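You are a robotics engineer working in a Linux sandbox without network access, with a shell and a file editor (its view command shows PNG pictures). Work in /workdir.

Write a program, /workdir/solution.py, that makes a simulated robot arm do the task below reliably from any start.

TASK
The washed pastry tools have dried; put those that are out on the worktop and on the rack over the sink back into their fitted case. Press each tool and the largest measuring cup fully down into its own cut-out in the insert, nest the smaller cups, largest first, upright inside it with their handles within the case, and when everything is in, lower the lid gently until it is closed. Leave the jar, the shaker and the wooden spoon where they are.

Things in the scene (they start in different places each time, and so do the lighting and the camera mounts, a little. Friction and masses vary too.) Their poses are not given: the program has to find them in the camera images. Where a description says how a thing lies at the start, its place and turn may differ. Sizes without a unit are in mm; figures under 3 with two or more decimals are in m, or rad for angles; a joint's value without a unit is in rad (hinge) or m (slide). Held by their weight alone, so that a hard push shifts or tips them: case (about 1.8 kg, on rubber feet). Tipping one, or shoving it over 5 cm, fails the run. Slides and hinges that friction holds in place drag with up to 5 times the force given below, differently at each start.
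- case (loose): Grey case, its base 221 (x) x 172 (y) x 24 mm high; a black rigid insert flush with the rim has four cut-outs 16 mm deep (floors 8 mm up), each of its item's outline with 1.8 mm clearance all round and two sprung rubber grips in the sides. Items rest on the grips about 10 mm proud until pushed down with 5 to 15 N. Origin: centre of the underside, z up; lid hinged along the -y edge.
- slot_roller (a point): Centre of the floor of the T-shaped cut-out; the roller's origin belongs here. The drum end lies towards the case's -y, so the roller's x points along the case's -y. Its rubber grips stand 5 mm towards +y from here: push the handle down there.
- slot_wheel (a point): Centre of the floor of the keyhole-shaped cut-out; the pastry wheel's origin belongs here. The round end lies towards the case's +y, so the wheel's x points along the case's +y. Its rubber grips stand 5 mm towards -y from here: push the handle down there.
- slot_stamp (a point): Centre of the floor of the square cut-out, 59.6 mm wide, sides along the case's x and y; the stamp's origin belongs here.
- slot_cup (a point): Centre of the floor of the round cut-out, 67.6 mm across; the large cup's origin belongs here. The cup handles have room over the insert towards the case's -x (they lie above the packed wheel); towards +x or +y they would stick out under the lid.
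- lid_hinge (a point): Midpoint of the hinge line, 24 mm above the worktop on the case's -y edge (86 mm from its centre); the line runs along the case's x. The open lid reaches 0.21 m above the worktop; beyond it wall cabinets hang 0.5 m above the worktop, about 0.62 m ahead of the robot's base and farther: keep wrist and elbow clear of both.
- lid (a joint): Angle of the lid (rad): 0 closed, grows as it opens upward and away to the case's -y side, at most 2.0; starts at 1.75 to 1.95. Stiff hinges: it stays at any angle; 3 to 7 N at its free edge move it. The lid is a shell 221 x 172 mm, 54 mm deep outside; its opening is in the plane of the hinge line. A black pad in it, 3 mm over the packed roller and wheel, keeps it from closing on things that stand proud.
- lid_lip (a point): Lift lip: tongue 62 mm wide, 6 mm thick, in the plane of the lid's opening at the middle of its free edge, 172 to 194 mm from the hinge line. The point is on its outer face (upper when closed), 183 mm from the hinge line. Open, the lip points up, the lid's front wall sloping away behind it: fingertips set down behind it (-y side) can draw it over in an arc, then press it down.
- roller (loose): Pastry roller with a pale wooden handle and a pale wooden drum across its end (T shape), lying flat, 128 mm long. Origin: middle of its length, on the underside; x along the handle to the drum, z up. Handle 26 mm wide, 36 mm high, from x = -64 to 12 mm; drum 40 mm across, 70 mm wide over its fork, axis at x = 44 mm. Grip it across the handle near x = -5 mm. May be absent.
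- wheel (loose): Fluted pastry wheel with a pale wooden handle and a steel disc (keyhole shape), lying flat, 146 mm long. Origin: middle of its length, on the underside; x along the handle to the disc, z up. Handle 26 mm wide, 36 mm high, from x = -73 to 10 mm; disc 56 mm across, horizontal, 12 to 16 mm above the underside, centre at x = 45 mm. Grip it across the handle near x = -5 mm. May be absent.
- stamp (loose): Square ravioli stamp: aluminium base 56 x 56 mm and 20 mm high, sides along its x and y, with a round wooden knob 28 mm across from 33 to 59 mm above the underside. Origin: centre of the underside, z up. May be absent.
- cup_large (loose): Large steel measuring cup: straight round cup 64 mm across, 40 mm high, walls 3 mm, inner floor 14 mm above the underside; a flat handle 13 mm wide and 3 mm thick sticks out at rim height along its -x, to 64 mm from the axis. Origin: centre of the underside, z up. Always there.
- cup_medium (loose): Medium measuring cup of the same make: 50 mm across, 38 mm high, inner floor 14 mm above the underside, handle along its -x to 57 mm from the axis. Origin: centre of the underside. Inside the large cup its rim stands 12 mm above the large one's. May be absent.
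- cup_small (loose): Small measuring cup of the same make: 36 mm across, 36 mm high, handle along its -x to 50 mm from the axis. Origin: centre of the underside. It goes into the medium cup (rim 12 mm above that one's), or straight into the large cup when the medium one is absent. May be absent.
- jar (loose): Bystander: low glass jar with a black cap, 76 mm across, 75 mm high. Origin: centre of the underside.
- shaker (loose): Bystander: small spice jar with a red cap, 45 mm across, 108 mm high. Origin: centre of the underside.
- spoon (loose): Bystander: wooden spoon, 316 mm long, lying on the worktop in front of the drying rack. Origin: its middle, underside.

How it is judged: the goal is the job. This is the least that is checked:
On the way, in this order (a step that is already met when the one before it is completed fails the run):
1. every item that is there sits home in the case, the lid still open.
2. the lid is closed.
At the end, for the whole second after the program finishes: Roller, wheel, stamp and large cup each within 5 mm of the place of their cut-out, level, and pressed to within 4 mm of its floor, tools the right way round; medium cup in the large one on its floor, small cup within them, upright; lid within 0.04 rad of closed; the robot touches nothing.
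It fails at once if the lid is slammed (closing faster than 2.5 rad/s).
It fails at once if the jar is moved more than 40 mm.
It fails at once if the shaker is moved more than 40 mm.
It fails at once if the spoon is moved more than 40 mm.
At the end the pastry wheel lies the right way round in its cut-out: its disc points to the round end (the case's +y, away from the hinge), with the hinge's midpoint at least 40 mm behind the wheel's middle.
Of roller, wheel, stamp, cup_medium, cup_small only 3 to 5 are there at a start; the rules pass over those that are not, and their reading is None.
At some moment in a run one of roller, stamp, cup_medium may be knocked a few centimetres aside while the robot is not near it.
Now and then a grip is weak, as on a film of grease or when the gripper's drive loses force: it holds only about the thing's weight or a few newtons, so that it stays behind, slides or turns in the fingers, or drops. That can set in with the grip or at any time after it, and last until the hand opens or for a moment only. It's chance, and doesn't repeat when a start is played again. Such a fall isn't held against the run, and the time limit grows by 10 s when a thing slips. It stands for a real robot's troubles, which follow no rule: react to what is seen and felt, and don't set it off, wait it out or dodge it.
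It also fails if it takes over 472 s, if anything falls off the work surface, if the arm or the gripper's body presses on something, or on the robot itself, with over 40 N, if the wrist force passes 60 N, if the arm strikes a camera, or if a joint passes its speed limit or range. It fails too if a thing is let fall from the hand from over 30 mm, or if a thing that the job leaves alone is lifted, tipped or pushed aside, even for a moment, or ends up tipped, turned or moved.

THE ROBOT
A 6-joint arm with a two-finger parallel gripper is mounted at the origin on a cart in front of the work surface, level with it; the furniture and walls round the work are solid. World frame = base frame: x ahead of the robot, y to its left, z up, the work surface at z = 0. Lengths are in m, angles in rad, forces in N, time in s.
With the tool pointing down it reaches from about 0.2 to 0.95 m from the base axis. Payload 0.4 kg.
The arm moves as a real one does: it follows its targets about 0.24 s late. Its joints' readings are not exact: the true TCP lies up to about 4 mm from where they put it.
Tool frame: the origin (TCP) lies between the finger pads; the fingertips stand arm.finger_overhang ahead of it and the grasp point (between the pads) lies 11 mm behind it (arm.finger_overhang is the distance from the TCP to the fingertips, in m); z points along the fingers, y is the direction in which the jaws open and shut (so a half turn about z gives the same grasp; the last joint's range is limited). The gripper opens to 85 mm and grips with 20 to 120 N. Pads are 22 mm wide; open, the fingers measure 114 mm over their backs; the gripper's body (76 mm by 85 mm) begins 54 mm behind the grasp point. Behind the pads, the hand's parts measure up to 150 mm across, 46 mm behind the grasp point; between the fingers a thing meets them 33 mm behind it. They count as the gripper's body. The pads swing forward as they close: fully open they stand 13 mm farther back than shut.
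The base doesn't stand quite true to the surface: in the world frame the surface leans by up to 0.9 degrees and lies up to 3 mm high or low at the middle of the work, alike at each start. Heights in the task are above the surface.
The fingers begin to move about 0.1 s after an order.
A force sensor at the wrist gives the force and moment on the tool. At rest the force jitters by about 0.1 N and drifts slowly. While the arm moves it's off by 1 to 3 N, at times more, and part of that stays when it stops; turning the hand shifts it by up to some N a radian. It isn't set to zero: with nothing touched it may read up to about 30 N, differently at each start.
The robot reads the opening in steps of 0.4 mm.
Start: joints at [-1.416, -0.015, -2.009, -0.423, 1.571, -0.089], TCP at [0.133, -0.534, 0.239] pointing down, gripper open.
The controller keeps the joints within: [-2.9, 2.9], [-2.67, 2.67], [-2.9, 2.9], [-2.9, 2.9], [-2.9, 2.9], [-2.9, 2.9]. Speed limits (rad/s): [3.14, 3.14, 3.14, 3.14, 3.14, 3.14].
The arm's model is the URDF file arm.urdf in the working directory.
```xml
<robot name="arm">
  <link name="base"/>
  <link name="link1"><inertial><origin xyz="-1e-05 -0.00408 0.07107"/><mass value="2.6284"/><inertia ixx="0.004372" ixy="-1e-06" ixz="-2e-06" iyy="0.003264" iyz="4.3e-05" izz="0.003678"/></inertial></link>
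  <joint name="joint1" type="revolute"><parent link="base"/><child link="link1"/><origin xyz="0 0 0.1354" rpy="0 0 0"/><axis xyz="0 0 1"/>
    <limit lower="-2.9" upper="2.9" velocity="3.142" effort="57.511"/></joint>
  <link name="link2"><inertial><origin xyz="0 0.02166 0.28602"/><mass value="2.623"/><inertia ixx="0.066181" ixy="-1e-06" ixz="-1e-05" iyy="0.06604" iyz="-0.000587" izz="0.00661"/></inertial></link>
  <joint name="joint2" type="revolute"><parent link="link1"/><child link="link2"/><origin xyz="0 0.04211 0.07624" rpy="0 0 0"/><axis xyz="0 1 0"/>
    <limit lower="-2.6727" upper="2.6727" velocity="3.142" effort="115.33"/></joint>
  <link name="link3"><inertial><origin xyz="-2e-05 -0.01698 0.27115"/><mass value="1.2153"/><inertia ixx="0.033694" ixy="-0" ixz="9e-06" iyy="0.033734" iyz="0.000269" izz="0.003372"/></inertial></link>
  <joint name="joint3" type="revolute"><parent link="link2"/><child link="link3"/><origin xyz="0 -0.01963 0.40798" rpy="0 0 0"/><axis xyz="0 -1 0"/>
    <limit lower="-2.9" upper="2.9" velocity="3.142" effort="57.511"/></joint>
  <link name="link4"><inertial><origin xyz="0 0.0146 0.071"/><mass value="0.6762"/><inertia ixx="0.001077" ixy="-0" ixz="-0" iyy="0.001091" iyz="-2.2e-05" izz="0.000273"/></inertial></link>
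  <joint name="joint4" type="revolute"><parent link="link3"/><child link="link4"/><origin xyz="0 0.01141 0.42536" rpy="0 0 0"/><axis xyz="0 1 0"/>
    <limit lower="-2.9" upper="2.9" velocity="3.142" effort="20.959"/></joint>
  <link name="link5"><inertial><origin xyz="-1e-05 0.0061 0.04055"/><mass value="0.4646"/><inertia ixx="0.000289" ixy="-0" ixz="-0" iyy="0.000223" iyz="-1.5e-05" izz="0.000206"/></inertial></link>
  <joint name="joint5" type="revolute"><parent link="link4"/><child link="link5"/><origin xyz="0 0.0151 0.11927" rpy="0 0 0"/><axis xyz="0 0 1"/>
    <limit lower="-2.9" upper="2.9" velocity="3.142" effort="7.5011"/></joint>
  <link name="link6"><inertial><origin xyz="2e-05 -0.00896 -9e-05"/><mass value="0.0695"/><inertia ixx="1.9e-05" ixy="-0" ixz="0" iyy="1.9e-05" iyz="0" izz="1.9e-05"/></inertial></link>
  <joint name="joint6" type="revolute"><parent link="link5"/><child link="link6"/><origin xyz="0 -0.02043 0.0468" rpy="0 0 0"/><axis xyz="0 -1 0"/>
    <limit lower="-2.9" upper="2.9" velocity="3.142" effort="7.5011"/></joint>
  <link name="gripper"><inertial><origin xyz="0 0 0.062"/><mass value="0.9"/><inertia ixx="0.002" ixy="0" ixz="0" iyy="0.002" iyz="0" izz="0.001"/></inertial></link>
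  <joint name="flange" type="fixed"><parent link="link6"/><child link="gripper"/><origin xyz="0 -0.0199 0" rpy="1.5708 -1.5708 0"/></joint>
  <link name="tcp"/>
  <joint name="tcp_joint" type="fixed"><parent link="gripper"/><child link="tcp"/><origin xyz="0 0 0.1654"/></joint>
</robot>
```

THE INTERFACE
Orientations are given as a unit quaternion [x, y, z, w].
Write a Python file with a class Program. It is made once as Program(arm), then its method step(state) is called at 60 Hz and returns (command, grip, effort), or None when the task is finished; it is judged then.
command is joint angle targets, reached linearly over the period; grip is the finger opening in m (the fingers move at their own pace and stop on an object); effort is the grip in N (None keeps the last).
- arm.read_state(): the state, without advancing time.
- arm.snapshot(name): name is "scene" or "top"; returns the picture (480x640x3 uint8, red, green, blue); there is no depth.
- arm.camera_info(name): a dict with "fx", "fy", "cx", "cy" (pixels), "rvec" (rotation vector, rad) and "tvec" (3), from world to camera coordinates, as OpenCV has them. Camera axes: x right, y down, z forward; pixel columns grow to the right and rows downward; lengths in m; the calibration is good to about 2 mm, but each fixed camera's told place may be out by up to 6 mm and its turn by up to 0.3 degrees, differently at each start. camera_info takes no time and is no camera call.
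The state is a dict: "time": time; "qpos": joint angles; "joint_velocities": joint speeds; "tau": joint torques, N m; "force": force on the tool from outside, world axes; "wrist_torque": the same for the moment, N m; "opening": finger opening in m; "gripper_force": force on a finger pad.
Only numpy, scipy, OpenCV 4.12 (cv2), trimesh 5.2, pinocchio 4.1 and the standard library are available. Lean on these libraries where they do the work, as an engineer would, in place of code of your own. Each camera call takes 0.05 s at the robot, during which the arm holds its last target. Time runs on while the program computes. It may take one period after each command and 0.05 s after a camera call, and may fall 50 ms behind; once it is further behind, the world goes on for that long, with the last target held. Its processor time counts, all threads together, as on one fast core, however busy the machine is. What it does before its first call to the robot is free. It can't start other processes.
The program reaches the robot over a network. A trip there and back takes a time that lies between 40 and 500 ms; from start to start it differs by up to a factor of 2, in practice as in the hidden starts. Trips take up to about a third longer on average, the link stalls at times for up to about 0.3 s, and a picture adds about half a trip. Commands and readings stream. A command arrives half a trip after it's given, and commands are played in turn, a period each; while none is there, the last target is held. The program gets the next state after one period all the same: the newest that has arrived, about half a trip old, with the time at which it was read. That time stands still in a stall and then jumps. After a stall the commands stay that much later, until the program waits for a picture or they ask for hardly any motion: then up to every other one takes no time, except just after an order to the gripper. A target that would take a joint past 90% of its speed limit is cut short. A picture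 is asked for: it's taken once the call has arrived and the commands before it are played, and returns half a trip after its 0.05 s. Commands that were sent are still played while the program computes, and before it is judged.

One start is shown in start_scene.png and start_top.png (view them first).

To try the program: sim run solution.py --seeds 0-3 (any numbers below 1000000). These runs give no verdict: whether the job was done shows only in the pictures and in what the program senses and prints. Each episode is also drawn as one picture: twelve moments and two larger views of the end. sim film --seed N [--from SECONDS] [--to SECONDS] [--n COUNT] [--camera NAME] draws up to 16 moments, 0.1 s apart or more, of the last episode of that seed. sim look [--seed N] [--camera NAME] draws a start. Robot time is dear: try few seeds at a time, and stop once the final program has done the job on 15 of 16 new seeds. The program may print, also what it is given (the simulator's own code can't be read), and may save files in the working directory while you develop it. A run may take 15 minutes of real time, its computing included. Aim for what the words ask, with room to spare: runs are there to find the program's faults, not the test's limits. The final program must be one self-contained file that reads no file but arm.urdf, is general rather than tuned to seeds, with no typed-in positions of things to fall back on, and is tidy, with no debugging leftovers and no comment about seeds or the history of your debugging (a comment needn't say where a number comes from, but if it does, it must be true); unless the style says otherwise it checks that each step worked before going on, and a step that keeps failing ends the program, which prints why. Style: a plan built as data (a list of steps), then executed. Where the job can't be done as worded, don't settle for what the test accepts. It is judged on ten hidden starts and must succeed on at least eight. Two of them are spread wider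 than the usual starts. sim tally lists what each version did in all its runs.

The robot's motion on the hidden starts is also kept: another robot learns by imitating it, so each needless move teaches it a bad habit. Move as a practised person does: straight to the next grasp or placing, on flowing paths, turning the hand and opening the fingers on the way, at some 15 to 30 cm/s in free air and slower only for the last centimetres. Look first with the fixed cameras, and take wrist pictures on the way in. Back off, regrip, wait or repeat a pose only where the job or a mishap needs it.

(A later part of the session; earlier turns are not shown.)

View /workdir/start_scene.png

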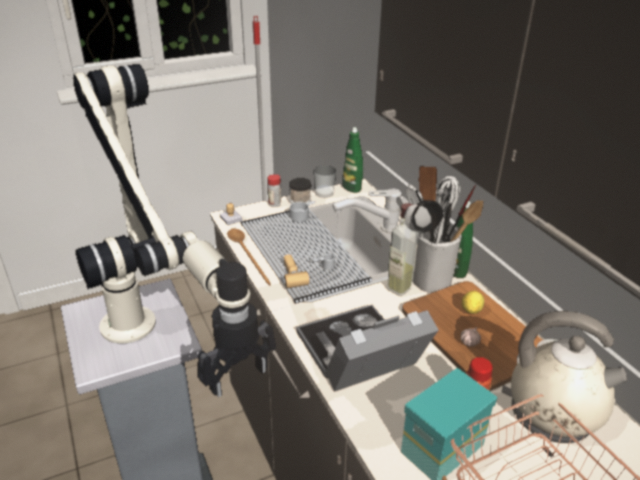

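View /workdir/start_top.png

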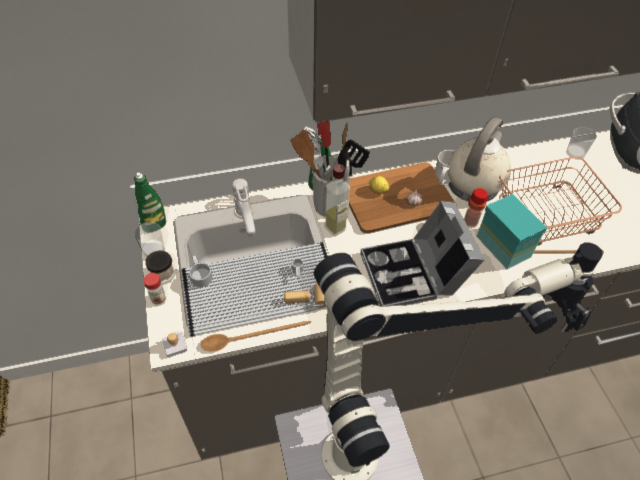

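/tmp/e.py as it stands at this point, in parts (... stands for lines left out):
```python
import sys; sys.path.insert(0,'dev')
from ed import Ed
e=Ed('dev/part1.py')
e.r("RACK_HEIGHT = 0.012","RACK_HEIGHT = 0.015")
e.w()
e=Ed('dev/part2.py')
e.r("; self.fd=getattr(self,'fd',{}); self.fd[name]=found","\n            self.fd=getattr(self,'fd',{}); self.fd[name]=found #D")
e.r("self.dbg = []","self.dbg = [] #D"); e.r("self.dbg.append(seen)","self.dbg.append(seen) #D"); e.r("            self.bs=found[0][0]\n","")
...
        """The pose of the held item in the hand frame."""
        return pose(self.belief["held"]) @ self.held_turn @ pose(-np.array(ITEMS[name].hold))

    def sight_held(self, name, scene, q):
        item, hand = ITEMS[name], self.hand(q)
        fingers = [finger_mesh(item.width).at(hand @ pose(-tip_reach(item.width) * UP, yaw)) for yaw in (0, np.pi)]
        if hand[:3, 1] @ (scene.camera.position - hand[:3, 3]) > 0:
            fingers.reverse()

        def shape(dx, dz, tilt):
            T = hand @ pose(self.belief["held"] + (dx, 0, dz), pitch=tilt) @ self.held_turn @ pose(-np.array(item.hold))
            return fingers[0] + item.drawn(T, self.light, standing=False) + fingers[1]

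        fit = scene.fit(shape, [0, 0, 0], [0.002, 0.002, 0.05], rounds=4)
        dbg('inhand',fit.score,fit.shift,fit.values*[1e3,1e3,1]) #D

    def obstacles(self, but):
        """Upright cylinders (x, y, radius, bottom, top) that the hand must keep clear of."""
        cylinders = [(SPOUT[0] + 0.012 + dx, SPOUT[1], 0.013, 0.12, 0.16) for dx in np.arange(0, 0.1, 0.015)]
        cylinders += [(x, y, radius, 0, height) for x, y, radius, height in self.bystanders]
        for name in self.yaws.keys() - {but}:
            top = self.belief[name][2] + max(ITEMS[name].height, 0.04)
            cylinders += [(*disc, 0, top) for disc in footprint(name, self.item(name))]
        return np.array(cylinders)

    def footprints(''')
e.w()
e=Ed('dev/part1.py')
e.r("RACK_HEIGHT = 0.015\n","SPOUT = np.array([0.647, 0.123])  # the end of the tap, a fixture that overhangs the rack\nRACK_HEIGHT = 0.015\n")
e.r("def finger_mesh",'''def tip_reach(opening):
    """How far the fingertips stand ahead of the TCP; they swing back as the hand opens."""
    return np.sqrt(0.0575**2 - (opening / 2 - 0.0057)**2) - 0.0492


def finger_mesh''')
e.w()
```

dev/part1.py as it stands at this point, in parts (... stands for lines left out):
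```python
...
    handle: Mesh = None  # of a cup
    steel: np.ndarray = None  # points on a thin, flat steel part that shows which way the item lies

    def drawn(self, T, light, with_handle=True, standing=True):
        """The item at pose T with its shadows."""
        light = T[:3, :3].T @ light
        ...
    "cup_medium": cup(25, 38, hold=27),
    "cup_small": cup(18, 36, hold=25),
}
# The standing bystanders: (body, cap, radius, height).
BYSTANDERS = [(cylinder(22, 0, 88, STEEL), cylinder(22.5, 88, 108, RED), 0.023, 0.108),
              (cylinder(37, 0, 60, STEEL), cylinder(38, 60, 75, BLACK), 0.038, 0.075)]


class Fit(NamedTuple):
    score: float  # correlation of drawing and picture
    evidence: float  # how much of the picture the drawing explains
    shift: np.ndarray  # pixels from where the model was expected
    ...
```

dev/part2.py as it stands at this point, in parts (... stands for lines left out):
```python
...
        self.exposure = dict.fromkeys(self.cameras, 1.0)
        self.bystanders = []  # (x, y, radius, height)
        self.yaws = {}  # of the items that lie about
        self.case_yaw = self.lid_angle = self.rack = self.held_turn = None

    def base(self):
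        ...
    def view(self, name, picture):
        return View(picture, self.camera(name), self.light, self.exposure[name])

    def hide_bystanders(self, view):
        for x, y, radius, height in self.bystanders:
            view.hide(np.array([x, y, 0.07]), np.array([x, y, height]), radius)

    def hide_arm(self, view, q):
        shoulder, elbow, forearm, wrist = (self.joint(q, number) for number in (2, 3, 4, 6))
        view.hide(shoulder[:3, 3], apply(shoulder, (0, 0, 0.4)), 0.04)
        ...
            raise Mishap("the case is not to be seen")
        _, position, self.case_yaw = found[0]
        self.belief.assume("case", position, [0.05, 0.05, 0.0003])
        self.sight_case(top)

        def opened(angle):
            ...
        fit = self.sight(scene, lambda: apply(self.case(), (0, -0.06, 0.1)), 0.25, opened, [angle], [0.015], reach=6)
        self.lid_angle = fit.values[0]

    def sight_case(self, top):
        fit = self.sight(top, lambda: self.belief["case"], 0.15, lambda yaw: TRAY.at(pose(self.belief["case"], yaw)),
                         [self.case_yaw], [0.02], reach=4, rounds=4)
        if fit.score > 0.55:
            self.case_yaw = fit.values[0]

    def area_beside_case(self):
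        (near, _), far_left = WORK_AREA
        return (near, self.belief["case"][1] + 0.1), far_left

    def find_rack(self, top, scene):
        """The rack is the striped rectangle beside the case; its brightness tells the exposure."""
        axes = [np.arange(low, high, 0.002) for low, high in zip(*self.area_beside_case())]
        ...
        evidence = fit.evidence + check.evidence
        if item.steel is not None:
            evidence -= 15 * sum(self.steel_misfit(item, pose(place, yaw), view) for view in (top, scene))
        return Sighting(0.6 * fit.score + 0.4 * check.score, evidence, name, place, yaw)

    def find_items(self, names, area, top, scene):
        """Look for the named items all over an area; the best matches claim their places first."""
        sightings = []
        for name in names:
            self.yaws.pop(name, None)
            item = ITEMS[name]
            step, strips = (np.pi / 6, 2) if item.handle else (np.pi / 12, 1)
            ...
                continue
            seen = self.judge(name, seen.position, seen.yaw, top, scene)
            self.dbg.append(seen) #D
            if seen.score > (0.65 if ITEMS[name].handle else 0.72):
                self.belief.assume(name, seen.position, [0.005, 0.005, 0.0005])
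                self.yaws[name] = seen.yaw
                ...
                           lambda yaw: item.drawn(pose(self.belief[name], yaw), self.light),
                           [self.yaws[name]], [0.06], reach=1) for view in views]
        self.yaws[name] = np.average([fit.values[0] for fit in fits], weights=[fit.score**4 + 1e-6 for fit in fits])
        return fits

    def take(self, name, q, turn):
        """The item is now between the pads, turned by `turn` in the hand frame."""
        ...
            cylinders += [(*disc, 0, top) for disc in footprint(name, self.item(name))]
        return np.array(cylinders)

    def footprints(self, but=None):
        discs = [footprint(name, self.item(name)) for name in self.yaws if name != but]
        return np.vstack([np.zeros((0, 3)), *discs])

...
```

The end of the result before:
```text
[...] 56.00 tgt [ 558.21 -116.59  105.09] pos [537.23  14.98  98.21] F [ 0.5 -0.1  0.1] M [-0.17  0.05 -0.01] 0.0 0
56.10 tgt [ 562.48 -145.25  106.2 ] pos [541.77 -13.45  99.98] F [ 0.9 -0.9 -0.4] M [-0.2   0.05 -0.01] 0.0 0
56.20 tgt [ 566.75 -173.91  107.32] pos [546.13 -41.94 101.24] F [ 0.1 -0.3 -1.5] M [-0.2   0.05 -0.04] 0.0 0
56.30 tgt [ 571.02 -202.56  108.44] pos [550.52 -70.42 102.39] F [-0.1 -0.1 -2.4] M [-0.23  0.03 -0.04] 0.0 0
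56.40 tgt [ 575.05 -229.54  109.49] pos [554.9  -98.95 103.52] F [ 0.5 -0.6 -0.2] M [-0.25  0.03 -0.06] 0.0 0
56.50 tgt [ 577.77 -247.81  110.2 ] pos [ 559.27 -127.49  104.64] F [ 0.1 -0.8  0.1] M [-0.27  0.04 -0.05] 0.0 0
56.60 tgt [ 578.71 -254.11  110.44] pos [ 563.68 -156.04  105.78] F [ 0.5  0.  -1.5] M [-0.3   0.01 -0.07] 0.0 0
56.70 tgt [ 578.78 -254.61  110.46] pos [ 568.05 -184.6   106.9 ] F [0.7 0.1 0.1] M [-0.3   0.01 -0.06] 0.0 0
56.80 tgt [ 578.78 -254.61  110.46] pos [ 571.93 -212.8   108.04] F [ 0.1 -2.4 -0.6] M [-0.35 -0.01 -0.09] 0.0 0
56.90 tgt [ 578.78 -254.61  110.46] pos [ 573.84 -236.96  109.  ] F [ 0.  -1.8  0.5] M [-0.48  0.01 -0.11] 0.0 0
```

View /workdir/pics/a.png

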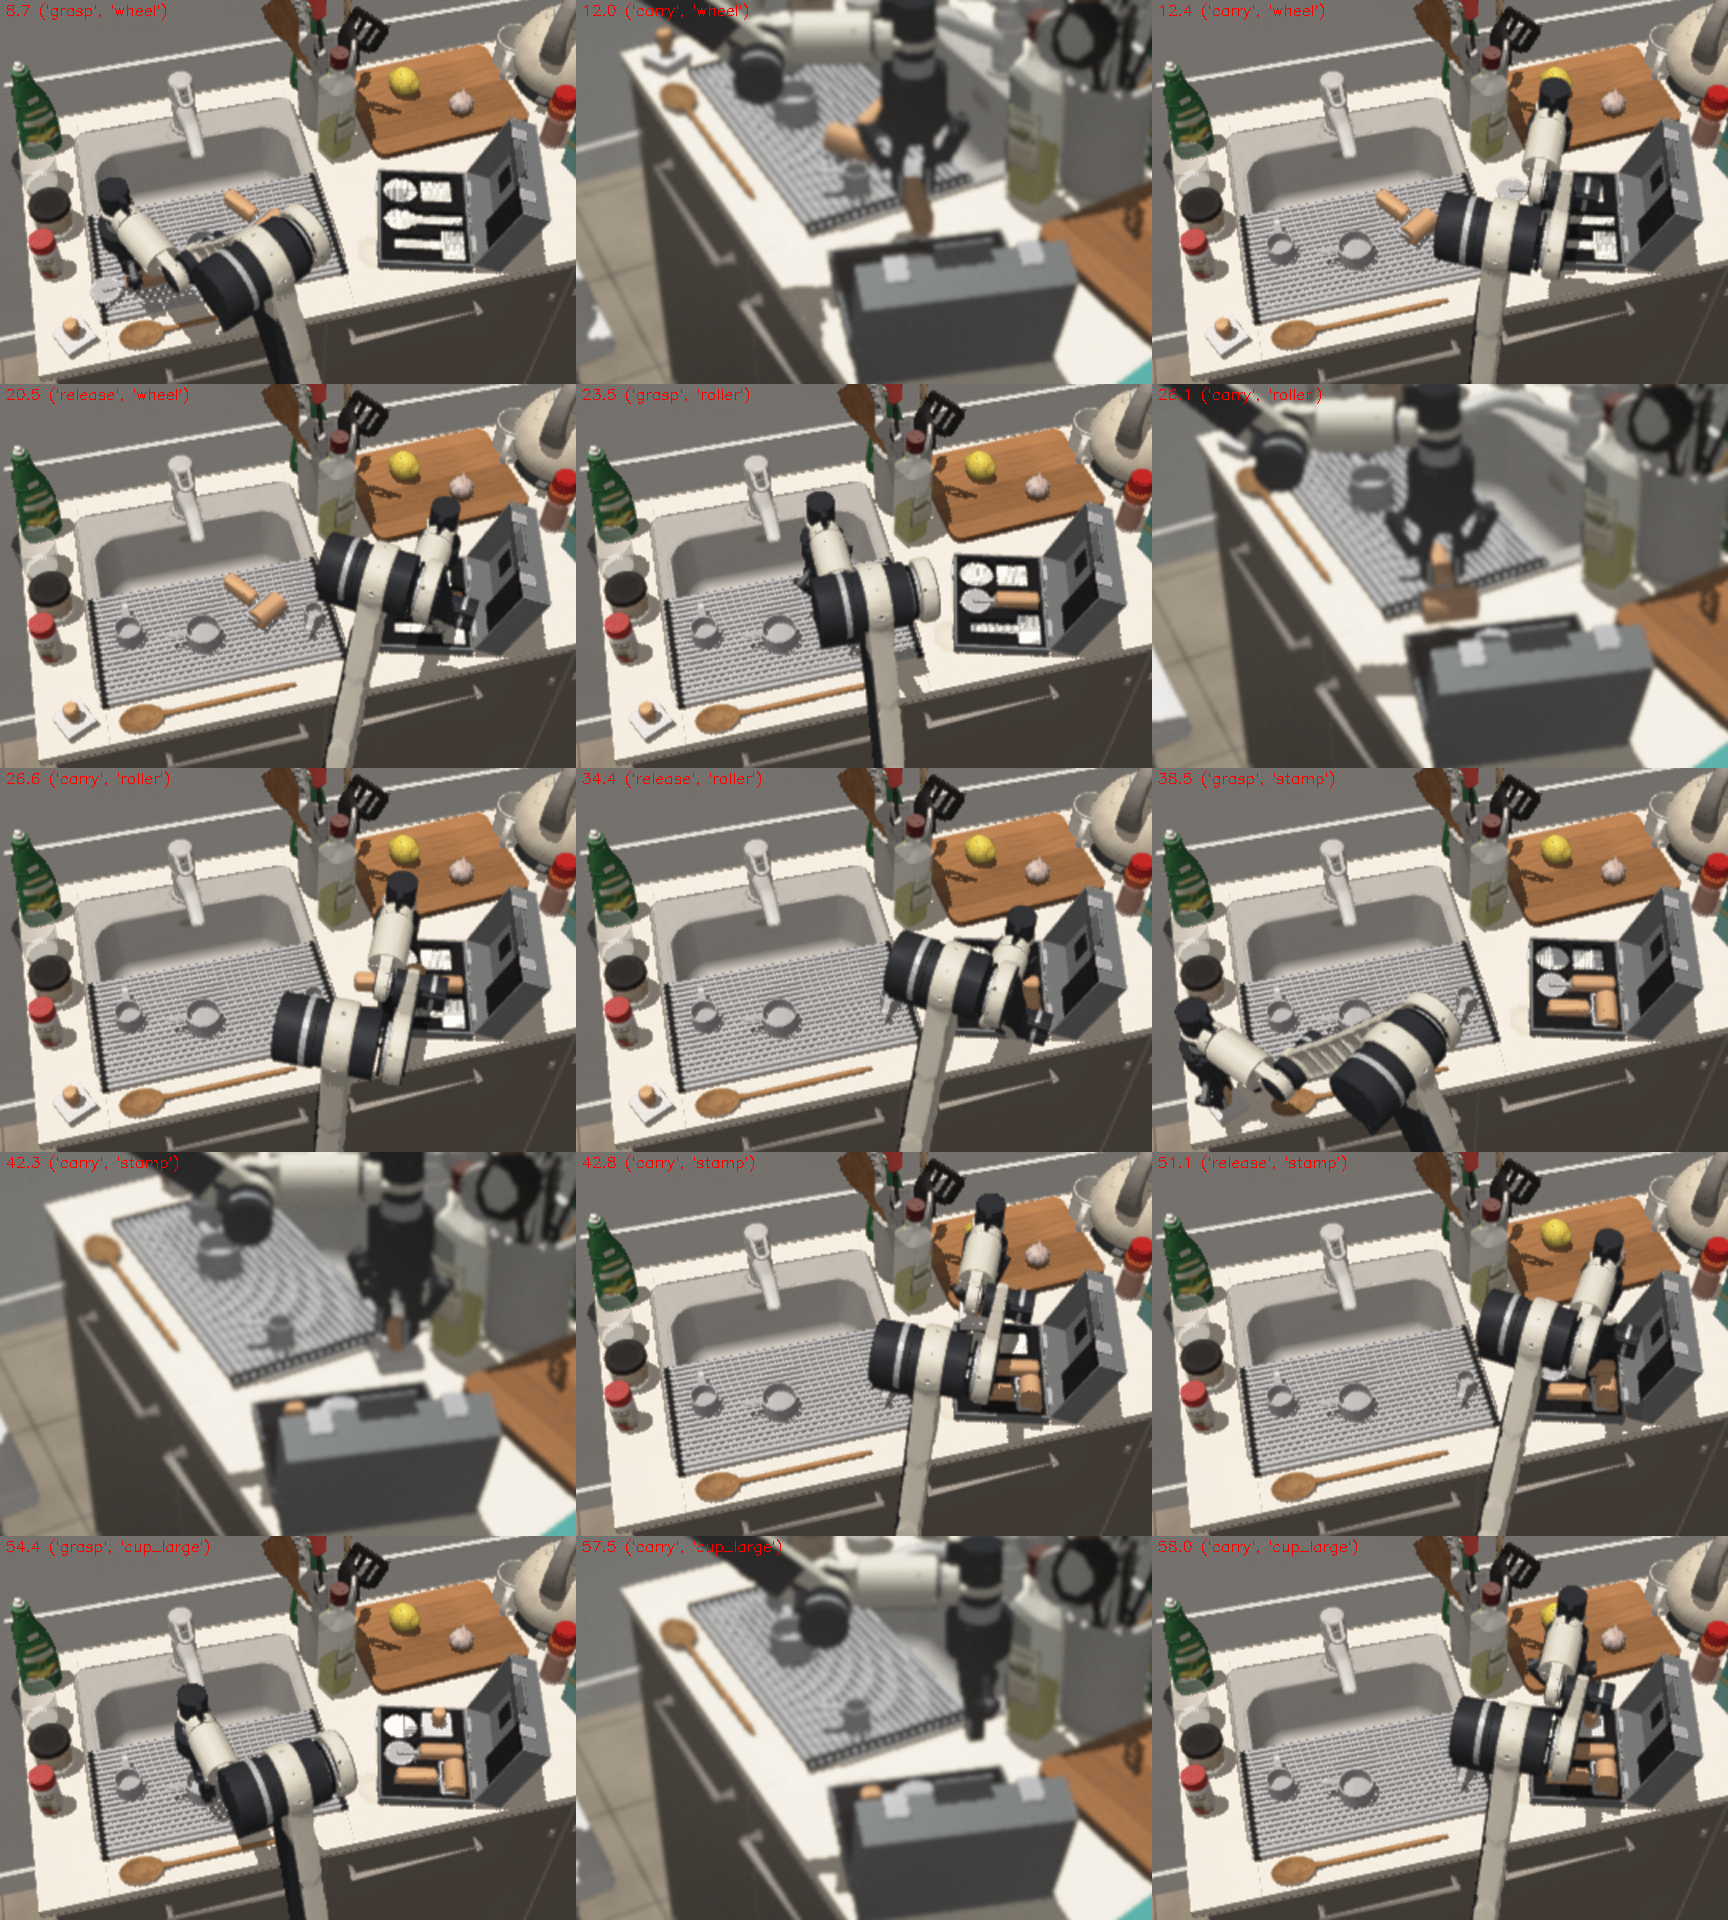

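```bash
cd /workdir; cat > /tmp/e.py <<'E'
import sys; sys.path.insert(0,'dev')
from ed import Ed
e=Ed('dev/part1.py')
e.r("    score: float  # correlation of drawing and picture","    score: float  # correlation of drawing and picture; 0 if the model is mostly hidden")
e.between("    def drawn(self, T, light","def cup(",'''    def drawn(self, T, light, with_handle=True):
        """The item standing at pose T, with its shadows."""
        light = T[:3, :3].T @ light
        mesh = self.body + self.handle if self.handle and with_handle else self.body
        if self.plate:
            radius, _, height = self.plate.quads.max((0, 1))
            mesh = self.plate + mesh.shadow(light, height, (100, 100, 100, 255), radius) + mesh
        return (mesh.shadow(light, 0, (0, 0, 0, 30)) + mesh).at(T)

    def in_shade(self):
        """The item as it looks under the hand."""
        first, *others = filter(None, (self.plate, self.body, self.handle))
        mesh = sum(others, first)
        return Mesh(mesh.quads, mesh.colours * (0.75, 0.75, 0.75, 1))


''')
e.r("# The standing bystanders",'MAY_BE_KNOCKED = {"roller", "stamp", "cup_medium"}\n# The standing bystanders')
e.w()
e=Ed('dev/part2.py')
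e.r("        self.case_yaw = self.lid","        self.packed = {}  # poses in the case frame\n        self.scores = {}  # of each item in each camera when it was measured\n        self.case_yaw = self.lid")
e.between("    def hide_bystanders","    def hide_arm",'''    def hide_known(self, view):
        """Leave the packed items, and what stands in front of the work, out of the fits."""
        for name, T in self.packed.items():
            view.claim(ITEMS[name].drawn(self.case() @ T, self.light))
        if view.camera.name == "scene":
            view.claim(LID.at(self.case() @ pose(HINGE, roll=self.lid_angle)))
        else:
            for x, y, radius, height in self.bystanders:
                view.hide(np.array([x, y, 0.07]), np.array([x, y, height]), radius)

''')
e.r('''        if fit.score > 0.55:
            self.case_yaw''','''        dbg('case',fit.score,fit.shift,fit.values[0]-self.case_yaw,level=2) #D
        if fit.score > 0.7:
            self.case_yaw''')
e.r("reach=4, rounds=4)","least=0.7, **options)"); e.r("def sight_case(self, top):","def sight_case(self, top, **options):"); e.r("self.sight_case(top)","self.sight_case(top, reach=4, rounds=5)")
e.r("        return Sighting(0.6 * fit.score + 0.4 * check.score,","        return Sighting(0.6 * fit.score + 0.4 * (check.score or 0.8 * fit.score),")
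e.r("def find_items(self, names, area, top, scene):","def find_items(self, names, area, top, scene, certain):")
e.r('''claim their places first."""''','''claim their places first.

        A poorer match will do for the items that are `certain` to be there.
        """''')
e.r("(0.65 if ITEMS[name].handle else 0.72)","(0.65 if ITEMS[name].handle else 0.72) - 0.06 * (name in certain)")
e.r("        return fits\n","        self.scores[name] = {view.camera.name: fit.score for view, fit in zip(views, fits)}\n        dbg('measured',name,self.belief[name]*1e3,[(round(f.score,2),round(float(f.values[0]),3)) for f in fits],level=2) #D\n")
e.r("    def take(",'''    def still_in_place(self, name, view):
        """Whether an item lies where it was measured; None if the picture cannot tell."""
        fit = view.fit(lambda: ITEMS[name].drawn(self.item(name), self.light), rounds=2)
        dbg('still',name,view.camera.name,fit.score,self.scores[name][view.camera.name],fit.shift,level=2) #D
        if fit.score == 0:
            return None
        return bool(fit.score > max(0.8 * self.scores[name][view.camera.name], 0.6) and np.hypot(*fit.shift) < 0.9)

    def take(''')
e.between("    def sight_held","    def obstacles",'''    def sight_held(self, name, scene, q):
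        """See whether the held item has slid or tilted between the pads; gives the tilt."""
        item, hand, held = ITEMS[name], self.hand(q), self.held(name)
        fingers = [finger_mesh(item.width).at(hand @ pose(-tip_reach(item.width) * UP, yaw)) for yaw in (0, np.pi)]
        if hand[:3, 1] @ (scene.camera.position - hand[:3, 3]) > 0:
            fingers.reverse()
        mesh = item.in_shade().at(held)
        pivot = self.belief["held"] + 0.007 * UP

        def slip(drop, tilt):
            return pose(pivot - drop * UP, pitch=tilt) @ pose(-pivot)

        def shape(drop, tilt):
            return fingers[0] + mesh.at(hand @ slip(drop, tilt)) + fingers[1]

        unmoved = scene.fit(lambda: shape(0, 0), reach=2, rounds=2)
        guesses = [(drop, tilt) for drop in (0, 0.008) for tilt in np.arange(-4, 5) * 0.3]
        guess = max(guesses, key=lambda values: scene.fit(shape, values, rounds=0).score)
        moved = scene.fit(shape, guess, [0.002, 0.06], reach=1)
        drop, tilt = moved.values
        dbg('inhand',unmoved.score,unmoved.shift,moved.score,moved.shift,moved.values*[1e3,1]) #D
        if moved.score < unmoved.score + 0.06 or (abs(drop) < 0.004 and abs(tilt) < 0.12):
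            return 0.0
        self.belief.assume("held", apply(slip(drop, tilt), self.belief["held"]), 0.003)
        self.held_turn = pose(pitch=tilt) @ self.held_turn
        return tilt

    def feel_home(self, name, q):
        """The held item has come to a stop on the floor of its cut-out."""
        def mismatch():
            origin = (self.hand(q) @ self.held(name))[:3, 3]
            return origin - apply(self.case(), (*ITEMS[name].slot, FLOOR_HEIGHT))

        dbg('home',apply(pose(yaw=-self.case_yaw),mismatch())*1e3) #D
        self.belief.observe(mismatch, 0, [0.002, 0.002, 0.0007])
        self.belief.loosen("case", [0.0007, 0.0007, 0])

    def free_spot(self, name, T):
        """The nearest place on the rack with room for an item that is now at pose T."""
        (near, right), (far, left) = self.rack
        yaw, others = np.arctan2(-T[0, 1], T[1, 1]), self.footprints()
        spots = [pose((x, y, RACK_HEIGHT), yaw)
                 for x in (far - 0.18, far - 0.14) for y in np.arange(right + 0.08, left - 0.07, 0.02)]
        return max(spots, key=lambda spot: 20 * min(gap(footprint(name, spot), others), 0.04)
                   - np.linalg.norm(spot[:3, 3] - T[:3, 3]))

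''')
e.r("(near, right), (far, left) = self.rack\n        yaw, o","(_, right), (far, left) = self.rack\n        yaw, o")
e.between("        for name in self.yaws.keys() - {but}:","        return np.array(cylinders)",'''        poses = {name: self.case() @ T for name, T in self.packed.items()}
        poses.update({name: self.item(name) for name in self.yaws if name != but})
        for name, T in poses.items():
            cylinders += [(*disc, 0, T[2, 3] + ITEMS[name].height) for disc in footprint(name, T)]
        lid = apply(self.case(), [(x, -0.115, 0) for x in np.linspace(-0.1, 0.1, 9)])
        cylinders += [(x, y, 0.02, 0, 0.21) for x, y, _ in lid]
''')
e.r("def footprints(self, but=None)","def footprints(self)"); e.r("for name in self.yaws if name != but]","for name in self.yaws]")
e.w()
e=Ed('dev/part3.py')
e.r("    def __init__(self, arm, world, state):","    STIFFNESS = 4500.0  # N/m, of the arm against a vertical push\n\n    def __init__(self, arm, world, state):")
e.r("lag\n\n    STIFF","lag\n    STIFF")
e.r("0.085, 40.0\n","0.085, 70.0\n        self.zero_force()\n")
e.r("    def aim(",'''    def zero_force(self):
        self.unloaded = self.state["force"][2]

    def push(self):
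        return self.state["force"][2] - self.unloaded

    def holds(self, item):
        return abs(self.state["opening"] - item.width + 0.0015) < 0.004

    def aim(''')
e.r('''    def follow(self, *legs):
        """Move through legs of (speed, waypoint, waypoint, ...) without a stop, rounding the corners."""''','''    def follow(self, *legs, opening=None, stop_if=lambda: False):
        """Move through legs of (speed, waypoint, waypoint, ...) in one go, rounding the corners.

        The fingers go to `opening` once they are well away from where they started.
        """''')
e.between("        for point in ndimage.convolve1d","    @staticmethod",'''        path = ndimage.convolve1d(path, self.BLEND, axis=1, mode="nearest")
        time, pace = ticks[0], 1.0
        while time < ticks[-1] and pace > 0:
            time += pace / RATE
            point = np.array([np.interp(time, ticks, column) for column in path])
            self.aim(point)
            if opening is not None and np.linalg.norm((point - points[0])[:3]) > 0.045:
                self.opening = opening
            if pace < 1 or stop_if():
                pace -= 1 / 20
            yield
        self.command = self.q

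''')
e.between("    def press(","# ------",'''    def press(self, free, lowest, force):
        """Go down until the hand pushes with `force` (True) or is felt to be at `lowest` (False).

        The readings come late, so the target is never farther below the last known free height
        than makes for a little more than that force. At first this height is `free`.
        """
        point, speed = self.target(), 0.0
        lead = (force + 9) / self.STIFFNESS + (0.001 if force < 10 else 0)
        for _ in range(15 * RATE):
            height = self.position()[2]
            if self.push() > force or height < lowest:
                break
            speed = np.clip((point[2] - min(free, height) + lead) / 0.2, 0, min(speed + 0.004, 0.05))
            point[2] -= speed / RATE
            self.aim(point)
            yield
        self.command = self.q
        return self.push() > force

    def feel_for_opening(self):
        """Slide what is blocked in a small spiral, lightly pressed, until it sinks in (True)."""
        centre, blocked_at = self.target(), self.position()[2]
        centre[2] = blocked_at - 0.002
        angle = 0.0
        while angle < 4.6 * np.pi:
            radius = 0.0004 * angle
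            angle += 0.007 / RATE / np.hypot(radius, 0.0012)
            self.aim(centre + (radius * np.cos(angle), radius * np.sin(angle), 0, 9 * radius * np.sin(2.5 * angle), 0, 0))
            yield
            if self.position()[2] < blocked_at - 0.001:
                found = waypoint(self.world.hand(self.state["qpos"]), centre[3])
                yield from self.follow((CAREFUL, np.r_[found[:2], centre[2], found[3], centre[4:]]))
                return True
        return False


''')
e.between("def packing_steps","class Program",'''def packing_steps(name):
    return [Step(action, name) for action in ("check", "grasp", "carry", "seat")]


class Job:
    """Works through the plan. Each step is a generator that raises Mishap if it had no success."""
    TRIES = 5
    PRESS_FORCE, TOUCH_FORCE = 20.0, 6.0

    def __init__(self, robot, world):
        self.robot, self.world = robot, world
        self.plan = [Step("survey")]
        self.present = []
        self.held = None  # the Grasp in use

    def run(self):
        failures = Counter()
        while self.plan:
            step = self.plan.pop(0)
            dbg('step',*step,level=2) #D
            try:
                yield from getattr(self, step.action)(step.item)
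            except Mishap as mishap:
                subject = step.item or step.action
                dbg('MISHAP') #D
                print(f"{step.action} {step.item or ''}: {mishap}")
                failures[subject] += 1
                if failures[subject] >= self.TRIES:
                    print(f"Giving up after {self.TRIES} failures with {subject}.")
                    return
                self.plan = list(mishap.recovery) + self.steps_left()

    def steps_left(self):
        if not self.present:
            return [Step("survey")]
        loose = [name for name in self.present if name not in self.world.packed]
        return [step for name in loose for step in packing_steps(name)] + [Step("close_lid")]

    def risen(self):
        """The waypoint at which the hand has backed off to its travelling height."""
        here = self.robot.target()
        return backed_off(here, max(TRAVEL_HEIGHT - here[2], 0))

    def look_from_aside(self):
        """Take the arm out of the cameras' way, and a picture with each."""
        robot, risen = self.robot, self.risen()
        aside = np.r_[LOOK_POSITION, np.clip(risen[3], -2.5, 0.5), 0, 0]
        yield from robot.follow((FAST, risen, *route(risen, aside)), opening=0.085)
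        yield from robot.wait(0.25)
        views = robot.picture("top"), robot.picture("scene")
        for view in views:
            self.world.sight_wrist(view, robot.state["qpos"], reach=9)
        return views

    def survey(self, _):
        """Find the case and the items that are there, and make the plan."""
        world = self.world
        top, scene = yield from self.look_from_aside()
        world.find_case(top, scene)
        world.find_rack(top, scene)
        world.find_bystanders(top)
        world.hide_known(top)
        world.find_light(top, scene)
        world.find_items(ITEMS, world.item_area(), top, scene, certain=["cup_large"])
        dbg('case',world.belief['case'],world.case_yaw,world.lid_angle,world.light[:2],[(s.name,round(s.score,2)) for s in world.dbg]) #D
        if "cup_large" not in world.yaws:
            raise Mishap("the large cup is not to be seen")
        self.present = [name for name in ITEMS if name in world.yaws]
        self.plan = self.steps_left()

    def find_again(self, name):
        """After a mishap, look for all the loose items anew, on the case too."""
        world = self.world
        top, scene = yield from self.look_from_aside()
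        loose = [other for other in self.present if other not in world.packed]
        for view in (top, scene):
            world.hide_known(view)
        world.belief.loosen("case", [0.002, 0.002, 0])
        world.sight_case(top, reach=6)
        world.find_items(loose, world.item_area(), top, scene, certain=loose)
        dbg('again',[(s.name,round(s.score,2),s.position) for s in world.dbg]) #D
        missing = [other for other in loose if other not in world.yaws]
        world.find_items(missing, world.case_area(), top, scene, certain=missing)
        dbg('again',[(s.name,round(s.score,2),s.position) for s in world.dbg]) #D
        if name not in world.yaws:
            raise Mishap("it is nowhere to be seen standing upright")

    def check(self, name):
        """See, from where the arm is, that nothing has been knocked aside."""
        robot, world = self.robot, self.world
        doubtful = MAY_BE_KNOCKED & world.yaws.keys() if world.packed or name in MAY_BE_KNOCKED else set()
        views = []
        for camera in ("top", "scene"):
            if doubtful:
                views.append(robot.picture(camera))
                world.hide_known(views[-1])
                world.hide_arm(views[-1], robot.state["qpos"])
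                verdicts = {other: world.still_in_place(other, views[-1]) for other in doubtful}
                doubtful = {other for other, there in verdicts.items()
                            if there is False or (there is None and (other == name or camera == "scene"))}
        if doubtful:
            doubtful |= {other for other in world.yaws if world.still_in_place(other, views[0]) is False}
            world.find_items(sorted(doubtful), world.item_area(), *views, certain=[])
            dbg('KNOCK',doubtful,[(s.name,round(s.score,2),s.position) for s in world.dbg]) #D
        if name not in world.yaws:
            yield from self.find_again(name)

    def grasp(self, name):
        robot, world, item = self.robot, self.world, ITEMS[name]
        risen = self.risen()
        grasp = self.held = plan_grasp(world, name, risen[3])
        dbg('grasp',name,grasp.point[:5],grasp.final_yaw) #D
        way = route(risen, backed_off(grasp.point, LIFT))
        yield from robot.follow((FAST, risen, *way), (0.16, grasp.point), opening=grasp.opening)
        robot.opening = 0.0
        yield from robot.wait(0.25)
        top = robot.picture("top")
        world.sight_wrist(top, robot.state["qpos"])
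        world.hide_known(top)
        world.hide_arm(top, robot.state["qpos"])
        world.sight_case(top, reach=3, rounds=2)
        yield from robot.fingers_stopped()
        if robot.holds(item) and robot.state["gripper_force"] < 0.4 * robot.effort:
            print(f"grasp {name}: the grip is weak, gripping anew")
            robot.opening = grasp.opening
            yield from robot.wait(0.3)
            robot.opening = 0.0
            yield from robot.wait(0.9)
            yield from robot.fingers_stopped()
        dbg('gripped',robot.state['opening']*1e3,robot.state['gripper_force'],level=2) #D
        if not robot.holds(item):
            raise Mishap("the fingers did not close on it", Step("let_go", name), Step("find_again", name))
        world.take(name, robot.state["qpos"], grasp.turn)

    def over_slot(self, name, height, ahead=0.0):
        """The waypoint at which the held item's underside is at a height over its place."""
        x, y = ITEMS[name].slot
        T = self.world.case() @ pose((x, y + ahead, height), self.held.slot_yaw)
        return waypoint(T @ np.linalg.inv(self.world.held(name)), self.held.final_yaw)

    def carry(self, name):
        """Bring the item to the case, where the scene camera still sees it over the lid."""
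        robot, world, item = self.robot, self.world, ITEMS[name]
        lifted = backed_off(robot.target(), LIFT)
        hover = self.over_slot(name, 0.085, ahead=0.02 if item.handle else 0.08)
        yield from robot.follow((0.2, lifted), (FAST, *route(lifted, hover)), stop_if=lambda: not robot.holds(item))
        if robot.holds(item):
            if world.packed:
                scene = robot.picture("scene")
            else:
                yield from robot.wait(0.25)
                scene = robot.picture("scene")
                world.sight_wrist(scene, robot.state["qpos"])
                world.sight_wrist(robot.picture("top"), robot.state["qpos"])
        if not robot.holds(item):
            raise Mishap("it slipped out of the fingers", Step("find_again", name))
        if abs(world.sight_held(name, scene, robot.state["qpos"])) > 0.12:
            raise Mishap("it has turned in the fingers", Step("set_down", name), Step("find_again", name))

    def levels(self, name):
        """Heights of the rim and the floor of what the item goes into, and the force that seats it."""
        cups = [other for other in self.world.packed if ITEMS[other].handle]
        if not (ITEMS[name].handle and cups):
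            return RIM_HEIGHT, FLOOR_HEIGHT, self.PRESS_FORCE
        underside = self.world.packed[cups[-1]][2, 3]
        return underside + ITEMS[cups[-1]].height, underside + CUP_FLOOR, self.TOUCH_FORCE

    def seat(self, name):
        """Lower the item into its place and press it home without letting go."""
        robot, world, item = self.robot, self.world, ITEMS[name]
        rim, floor, force = self.levels(name)
        at_rim, at_floor = (self.over_slot(name, height)[2] for height in (rim, floor))
        robot.zero_force()
        yield from robot.follow((0.2, self.over_slot(name, max(0.07, rim + 0.022))),
                                (CAREFUL, self.over_slot(name, rim + 0.002)), stop_if=lambda: not robot.holds(item))
        if not robot.holds(item):
            raise Mishap("it slipped out of the fingers", Step("find_again", name))
        blocked = yield from robot.press(at_rim, at_rim - 0.0025, self.TOUCH_FORCE)
        if blocked: dbg('BLOCKED',(robot.position()[2]-at_rim)*1e3) #D
        if blocked and not (yield from robot.feel_for_opening()):
            raise Mishap("it does not go in", Step("set_down", name), Step("find_again", name))
        stopped = yield from robot.press(at_floor, at_floor - 0.003, force)
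        proud = robot.position()[2] - at_floor
        dbg('pressed',name,proud*1e3,robot.push()) #D
        if not (stopped and robot.holds(item) and -0.0025 < proud < (0.002 if floor == FLOOR_HEIGHT else 0.005)):
            raise Mishap("it was not felt to stop on the floor", Step("let_go", name), Step("push_home", name))
        if floor == FLOOR_HEIGHT:
            world.feel_home(name, robot.state["qpos"])
        world.packed[name] = pose((*item.slot, floor), self.held.slot_yaw)
        yield from self.let_go(name)

    def let_go(self, name):
        """Take the load off the hand while the fingers open."""
        robot = self.robot
        start = robot.target()
        for height in np.linspace(start[2], max(start[2], robot.position()[2] + 0.001), 10):
            robot.aim(np.r_[start[:2], height, start[3:]])
            yield
        robot.command, robot.opening = robot.q, max(ITEMS[name].width, robot.state["opening"]) + 0.01
        yield from robot.wait(0.1)

    def push_home(self, name):
        """Press on the item with the fingertips; the height at which they stop tells if it is home."""
        robot, world, item = self.robot, self.world, ITEMS[name]
        rim, floor, force = self.levels(name)
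        opening = item.width - 0.01 if item.handle else 0.0
        home = pose((*item.slot, floor), self.held.slot_yaw)
        top = apply(world.case() @ home, (item.hold[0], 0, item.height + tip_reach(opening)))
        above = np.r_[top + (rim - floor + 0.005) * UP, self.held.final_yaw, 0, 0]
        yield from robot.follow((CAREFUL, above))
        robot.opening = opening
        yield from robot.wait(0.6)
        robot.zero_force()
        stopped = yield from robot.press(above[2] - 0.005, top[2] - 0.004, force)
        proud = robot.position()[2] - top[2]
        dbg('pushed',name,proud*1e3,robot.push()) #D
        yield from robot.follow((CAREFUL, self.risen()))
        if not stopped or proud > 0.003:
            raise Mishap("it does not sit home", Step("find_again", name))
        world.packed[name] = home

    def set_down(self, name):
        """Put the held item on a free part of the rack, to take it anew."""
        robot, world, item = self.robot, self.world, ITEMS[name]
        risen, held = self.risen(), world.held(name)
        spot = world.free_spot(name, frame(risen) @ held)
        down = waypoint(spot @ np.linalg.inv(held), risen[3])
        down[4] = np.clip(down[4], -0.4, 0.4)
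        down[2] += RACK_HEIGHT - item.in_shade().at(frame(down) @ held).quads[..., 2].min() + 0.008
        yield from robot.follow((0.2, risen, np.r_[down[:2], max(risen[2], down[2]), down[3:]]), (CAREFUL, down))
        robot.zero_force()
        yield from robot.press(down[2], RACK_HEIGHT + item.hold[2], self.TOUCH_FORCE)
        yield from self.let_go(name)

    def on_lip(self, angle, side, gap=0.0):
        """The waypoint at which the shut fingertips lie against the outer face of the lid's lip.

        While the lid is steep the side of the fingers draws the lip's edge; later their tips press
        on its face. The hand leans away from the lid's front wall as that comes upright.
        """
        lean = np.interp(angle, (0.5, 1.9), (0.36, 0.1))
        lid, hand = pose(HINGE, roll=angle), pose(roll=-lean)
        if angle + lean > np.pi / 2:
            tips = apply(lid, (0, 0.194, 0.006)) - apply(hand, (0, 0.011 + gap, 0.012))
        else:
            radius = max(0.182, 0.176 + 0.022 * np.cos(angle + lean))
            tips = apply(lid, (0, radius, 0.006)) - apply(hand, (0, 0.011, 0))
        T = self.world.case() @ pose(tips) @ hand @ pose(tip_reach(0) * UP, side)
        return waypoint(T, self.world.case_yaw + side)

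    def close_lid(self, _):
        robot, world = self.robot, self.world
        risen = self.risen()
        side = np.copysign(np.pi / 2, risen[3] - world.case_yaw)
        behind = self.on_lip(world.lid_angle, side, gap=0.008)
        over = backed_off(behind, 0.04)
        before = shifted(over, apply(pose(yaw=world.case_yaw), (0, 0.06, 0)))
        arc = [self.on_lip(angle, side) for angle in np.linspace(world.lid_angle, 0.05, 30)]
        robot.zero_force()
        yield from robot.follow((FAST, risen, before), (0.2, over), (CAREFUL, behind), (0.05, arc[0]),
                                (0.16, *arc[1:-2]), (0.06, *arc[-2:]), opening=0.0)
        shut = self.on_lip(0.0, side)[2]
        stopped = yield from robot.press(shut + 0.002, shut - 0.008, 14.0)
        ajar = robot.position()[2] - shut
        dbg('lid',ajar*1e3,robot.push()) #D
        yield from robot.follow((0.2, backed_off(robot.target(), 0.08)))


''')
e.between("def round_the_tap","class Robot",'''def route(start, end):
    """Waypoints from start to end that keep the turning hand away from the tap and the open lid."""
    lane = SPOUT[0] - 0.095

    def gate(point):
        near = point[0] > lane and abs(point[1] - SPOUT[1]) < 0.095
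        return np.r_[lane, point[1:]] if near else point

    def crossing(axis, value):
        if (first[axis] - value) * (last[axis] - value) >= 0:
            return []
        return [first + (last - first) * (value - first[axis]) / (last[axis] - first[axis])]

    first, last = gate(start), gate(end)
    detours = [gate(point) for point in crossing(1, SPOUT[1])]
    detours += [shifted(point, (0, max(-0.2 - point[1], 0), 0)) for point in crossing(0, 0.29)]
    return [first, *sorted(detours, key=lambda point: np.linalg.norm((point - first)[:2])), last, end]


''')
e.w()
e=Ed('dev/part2.py')
e.r("    def find_rack",'''    def item_area(self):
        (near, _), far_left = WORK_AREA
        return (near, self.rack[0][1] - 0.06), far_left

    def case_area(self):
        x, y, _ = self.belief["case"]
        return (x - 0.12, y - 0.08), (x + 0.12, self.rack[0][1])

    def find_rack''')
e.w()
E
python3 /tmp/e.py; sh dev/build.sh; time sim run dev/sol_dev.py --seeds 0-1
```

```text
seed 0: ran (76.04 s, 1.92 s of it while the program computed)
  peaks (forces smoothed over 0.04 s; joint_speed as a share of its limit): {'wrist_N': 49.0, 'joint_speed': 0.55}
  printed:
    data/r_17992205315.pkl
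    1.4 case [ 0.506 -0.275 -0.   ] -0.296 1.914 [0.057 0.193] [('roller', 0.92), ('wheel', 0.95), ('stamp', 0.94), ('cup_large', 0.93), ('cup_medium', 0.92), ('cup_small', 0.92)]
    1.4 grasp wheel [ 0.485  0.276  0.043 -1.515  0.   ] -1.867
    grasp wheel: the grip is weak, gripping anew
    12.2 inhand 0.779 [-0.883 -0.075] 0.791 [-0.754 -1.531] [ 7.961 -0.195]
    16.2 pressed wheel 0.06 20.916
    16.2 home [ 2.456 -0.778  0.054]
    16.5 grasp roller [ 0.585  0.044  0.043 -2.563  0.   ] -1.866
    21.8 inhand 0.788 [-0.388 -0.262] 0.796 [-0.413 -0.978] [ 2.802 -0.029]
    25.2 pressed roller -0.069 24.138
    25.2 home [ 0.978 -2.008 -0.02 ]
    25.4 grasp stamp [ 0.412  0.391  0.043 -1.927  0.   ] -2.651
    33.0 inhand 0.778 [-1.711 -0.164] 0.772 [-1.304 -0.984] [ 4.494 -0.634]
    36.6 pressed stamp -0.216 20.064
    36.6 home [ 1.926 -0.533 -0.218]
    36.8 grasp cup_large [ 0.519  0.143  0.04  -1.547  0.   ] -0.296
    grasp cup_large: the grip is weak, gripping anew
    44.3 inhand 0.845 [-0.735 -0.959] 0.846 [-0.647 -0.923] [-0.036  0.02 ]
    47.6 pressed cup_large -0.895 20.132
    47.6 home [ 0.901  0.305 -0.896]
    47.8 grasp cup_medium [0.557 0.274 0.047 0.268 0.   ] -3.135
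    grasp cup_medium: the grip is weak, gripping anew
    56.0 inhand 0.806 [-0.829 -1.288] 0.809 [-0.832 -1.374] [0.37  0.003]
    59.0 pressed cup_medium 0.138 6.864
    59.3 grasp cup_small [ 0.514 -0.062  0.047 -0.478  0.   ] -0.294
    63.8 inhand 0.825 [-0.979 -0.531] 0.83 [-1.109 -0.541] [-0.712 -0.035]
    67.0 pressed cup_small -0.581 6.738
    73.6 lid -1.649 14.274
seed 1: ran (53.85 s, 2.1 s of it while the program computed)
  peaks (forces smoothed over 0.04 s; joint_speed as a share of its limit): {'wrist_N': 45.51, 'joint_speed': 0.55}
  printed:
    data/r_17992205321.pkl
    1.4 case [ 0.505 -0.303 -0.   ] 0.061 1.823 [ 0.141 -0.221] [('roller', 0.91), ('stamp', 0.91), ('cup_large', 0.89), ('cup_small', 0.9)]
    1.4 grasp roller [ 0.457  0.223  0.043 -1.561  0.   ] -1.509
    11.1 inhand 0.799 [-0.231  0.276] 0.81 [-0.312 -0.452] [2.312 0.005]
    15.1 pressed roller 0.543 23.608
    15.1 home [ 0.931 -2.361  0.593]
    15.4 grasp stamp [ 0.485  0.394  0.043 -1.39   0.   ] -1.507
    23.1 inhand 0.748 [-0.923 -0.166] 0.765 [-0.786 -0.308] [1.424 0.205]
    27.0 pressed stamp -1.169 20.302
    27.0 home [ 2.217 -1.982 -1.163]
    27.3 grasp cup_large [ 0.567  0.183  0.04  -2.337  0.   ] 0.062
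    33.5 inhand 0.74 [-0.225 -1.343] 0.732 [ 0.162 -1.082] [5.074 0.595]
    36.7 pressed cup_large 0.391 20.369
    36.7 home [ 1.467 -1.193  0.398]
    36.9 grasp cup_small [0.517 0.074 0.047 0.703 0.   ] 0.063
    41.8 inhand 0.797 [-0.902 -1.951] 0.754 [-0.422 -2.273] [4.255 1.154]
    44.9 pressed cup_small -0.06 6.298
    51.4 lid -1.829 14.017
seed 0 drawn, picture: /workdir/pics/film_39_0.png
seed 1 drawn, picture: /workdir/pics/film_39_1.png
2 run

real	3m39.080s
user	0m0.041s
sys	0m0.004s
```

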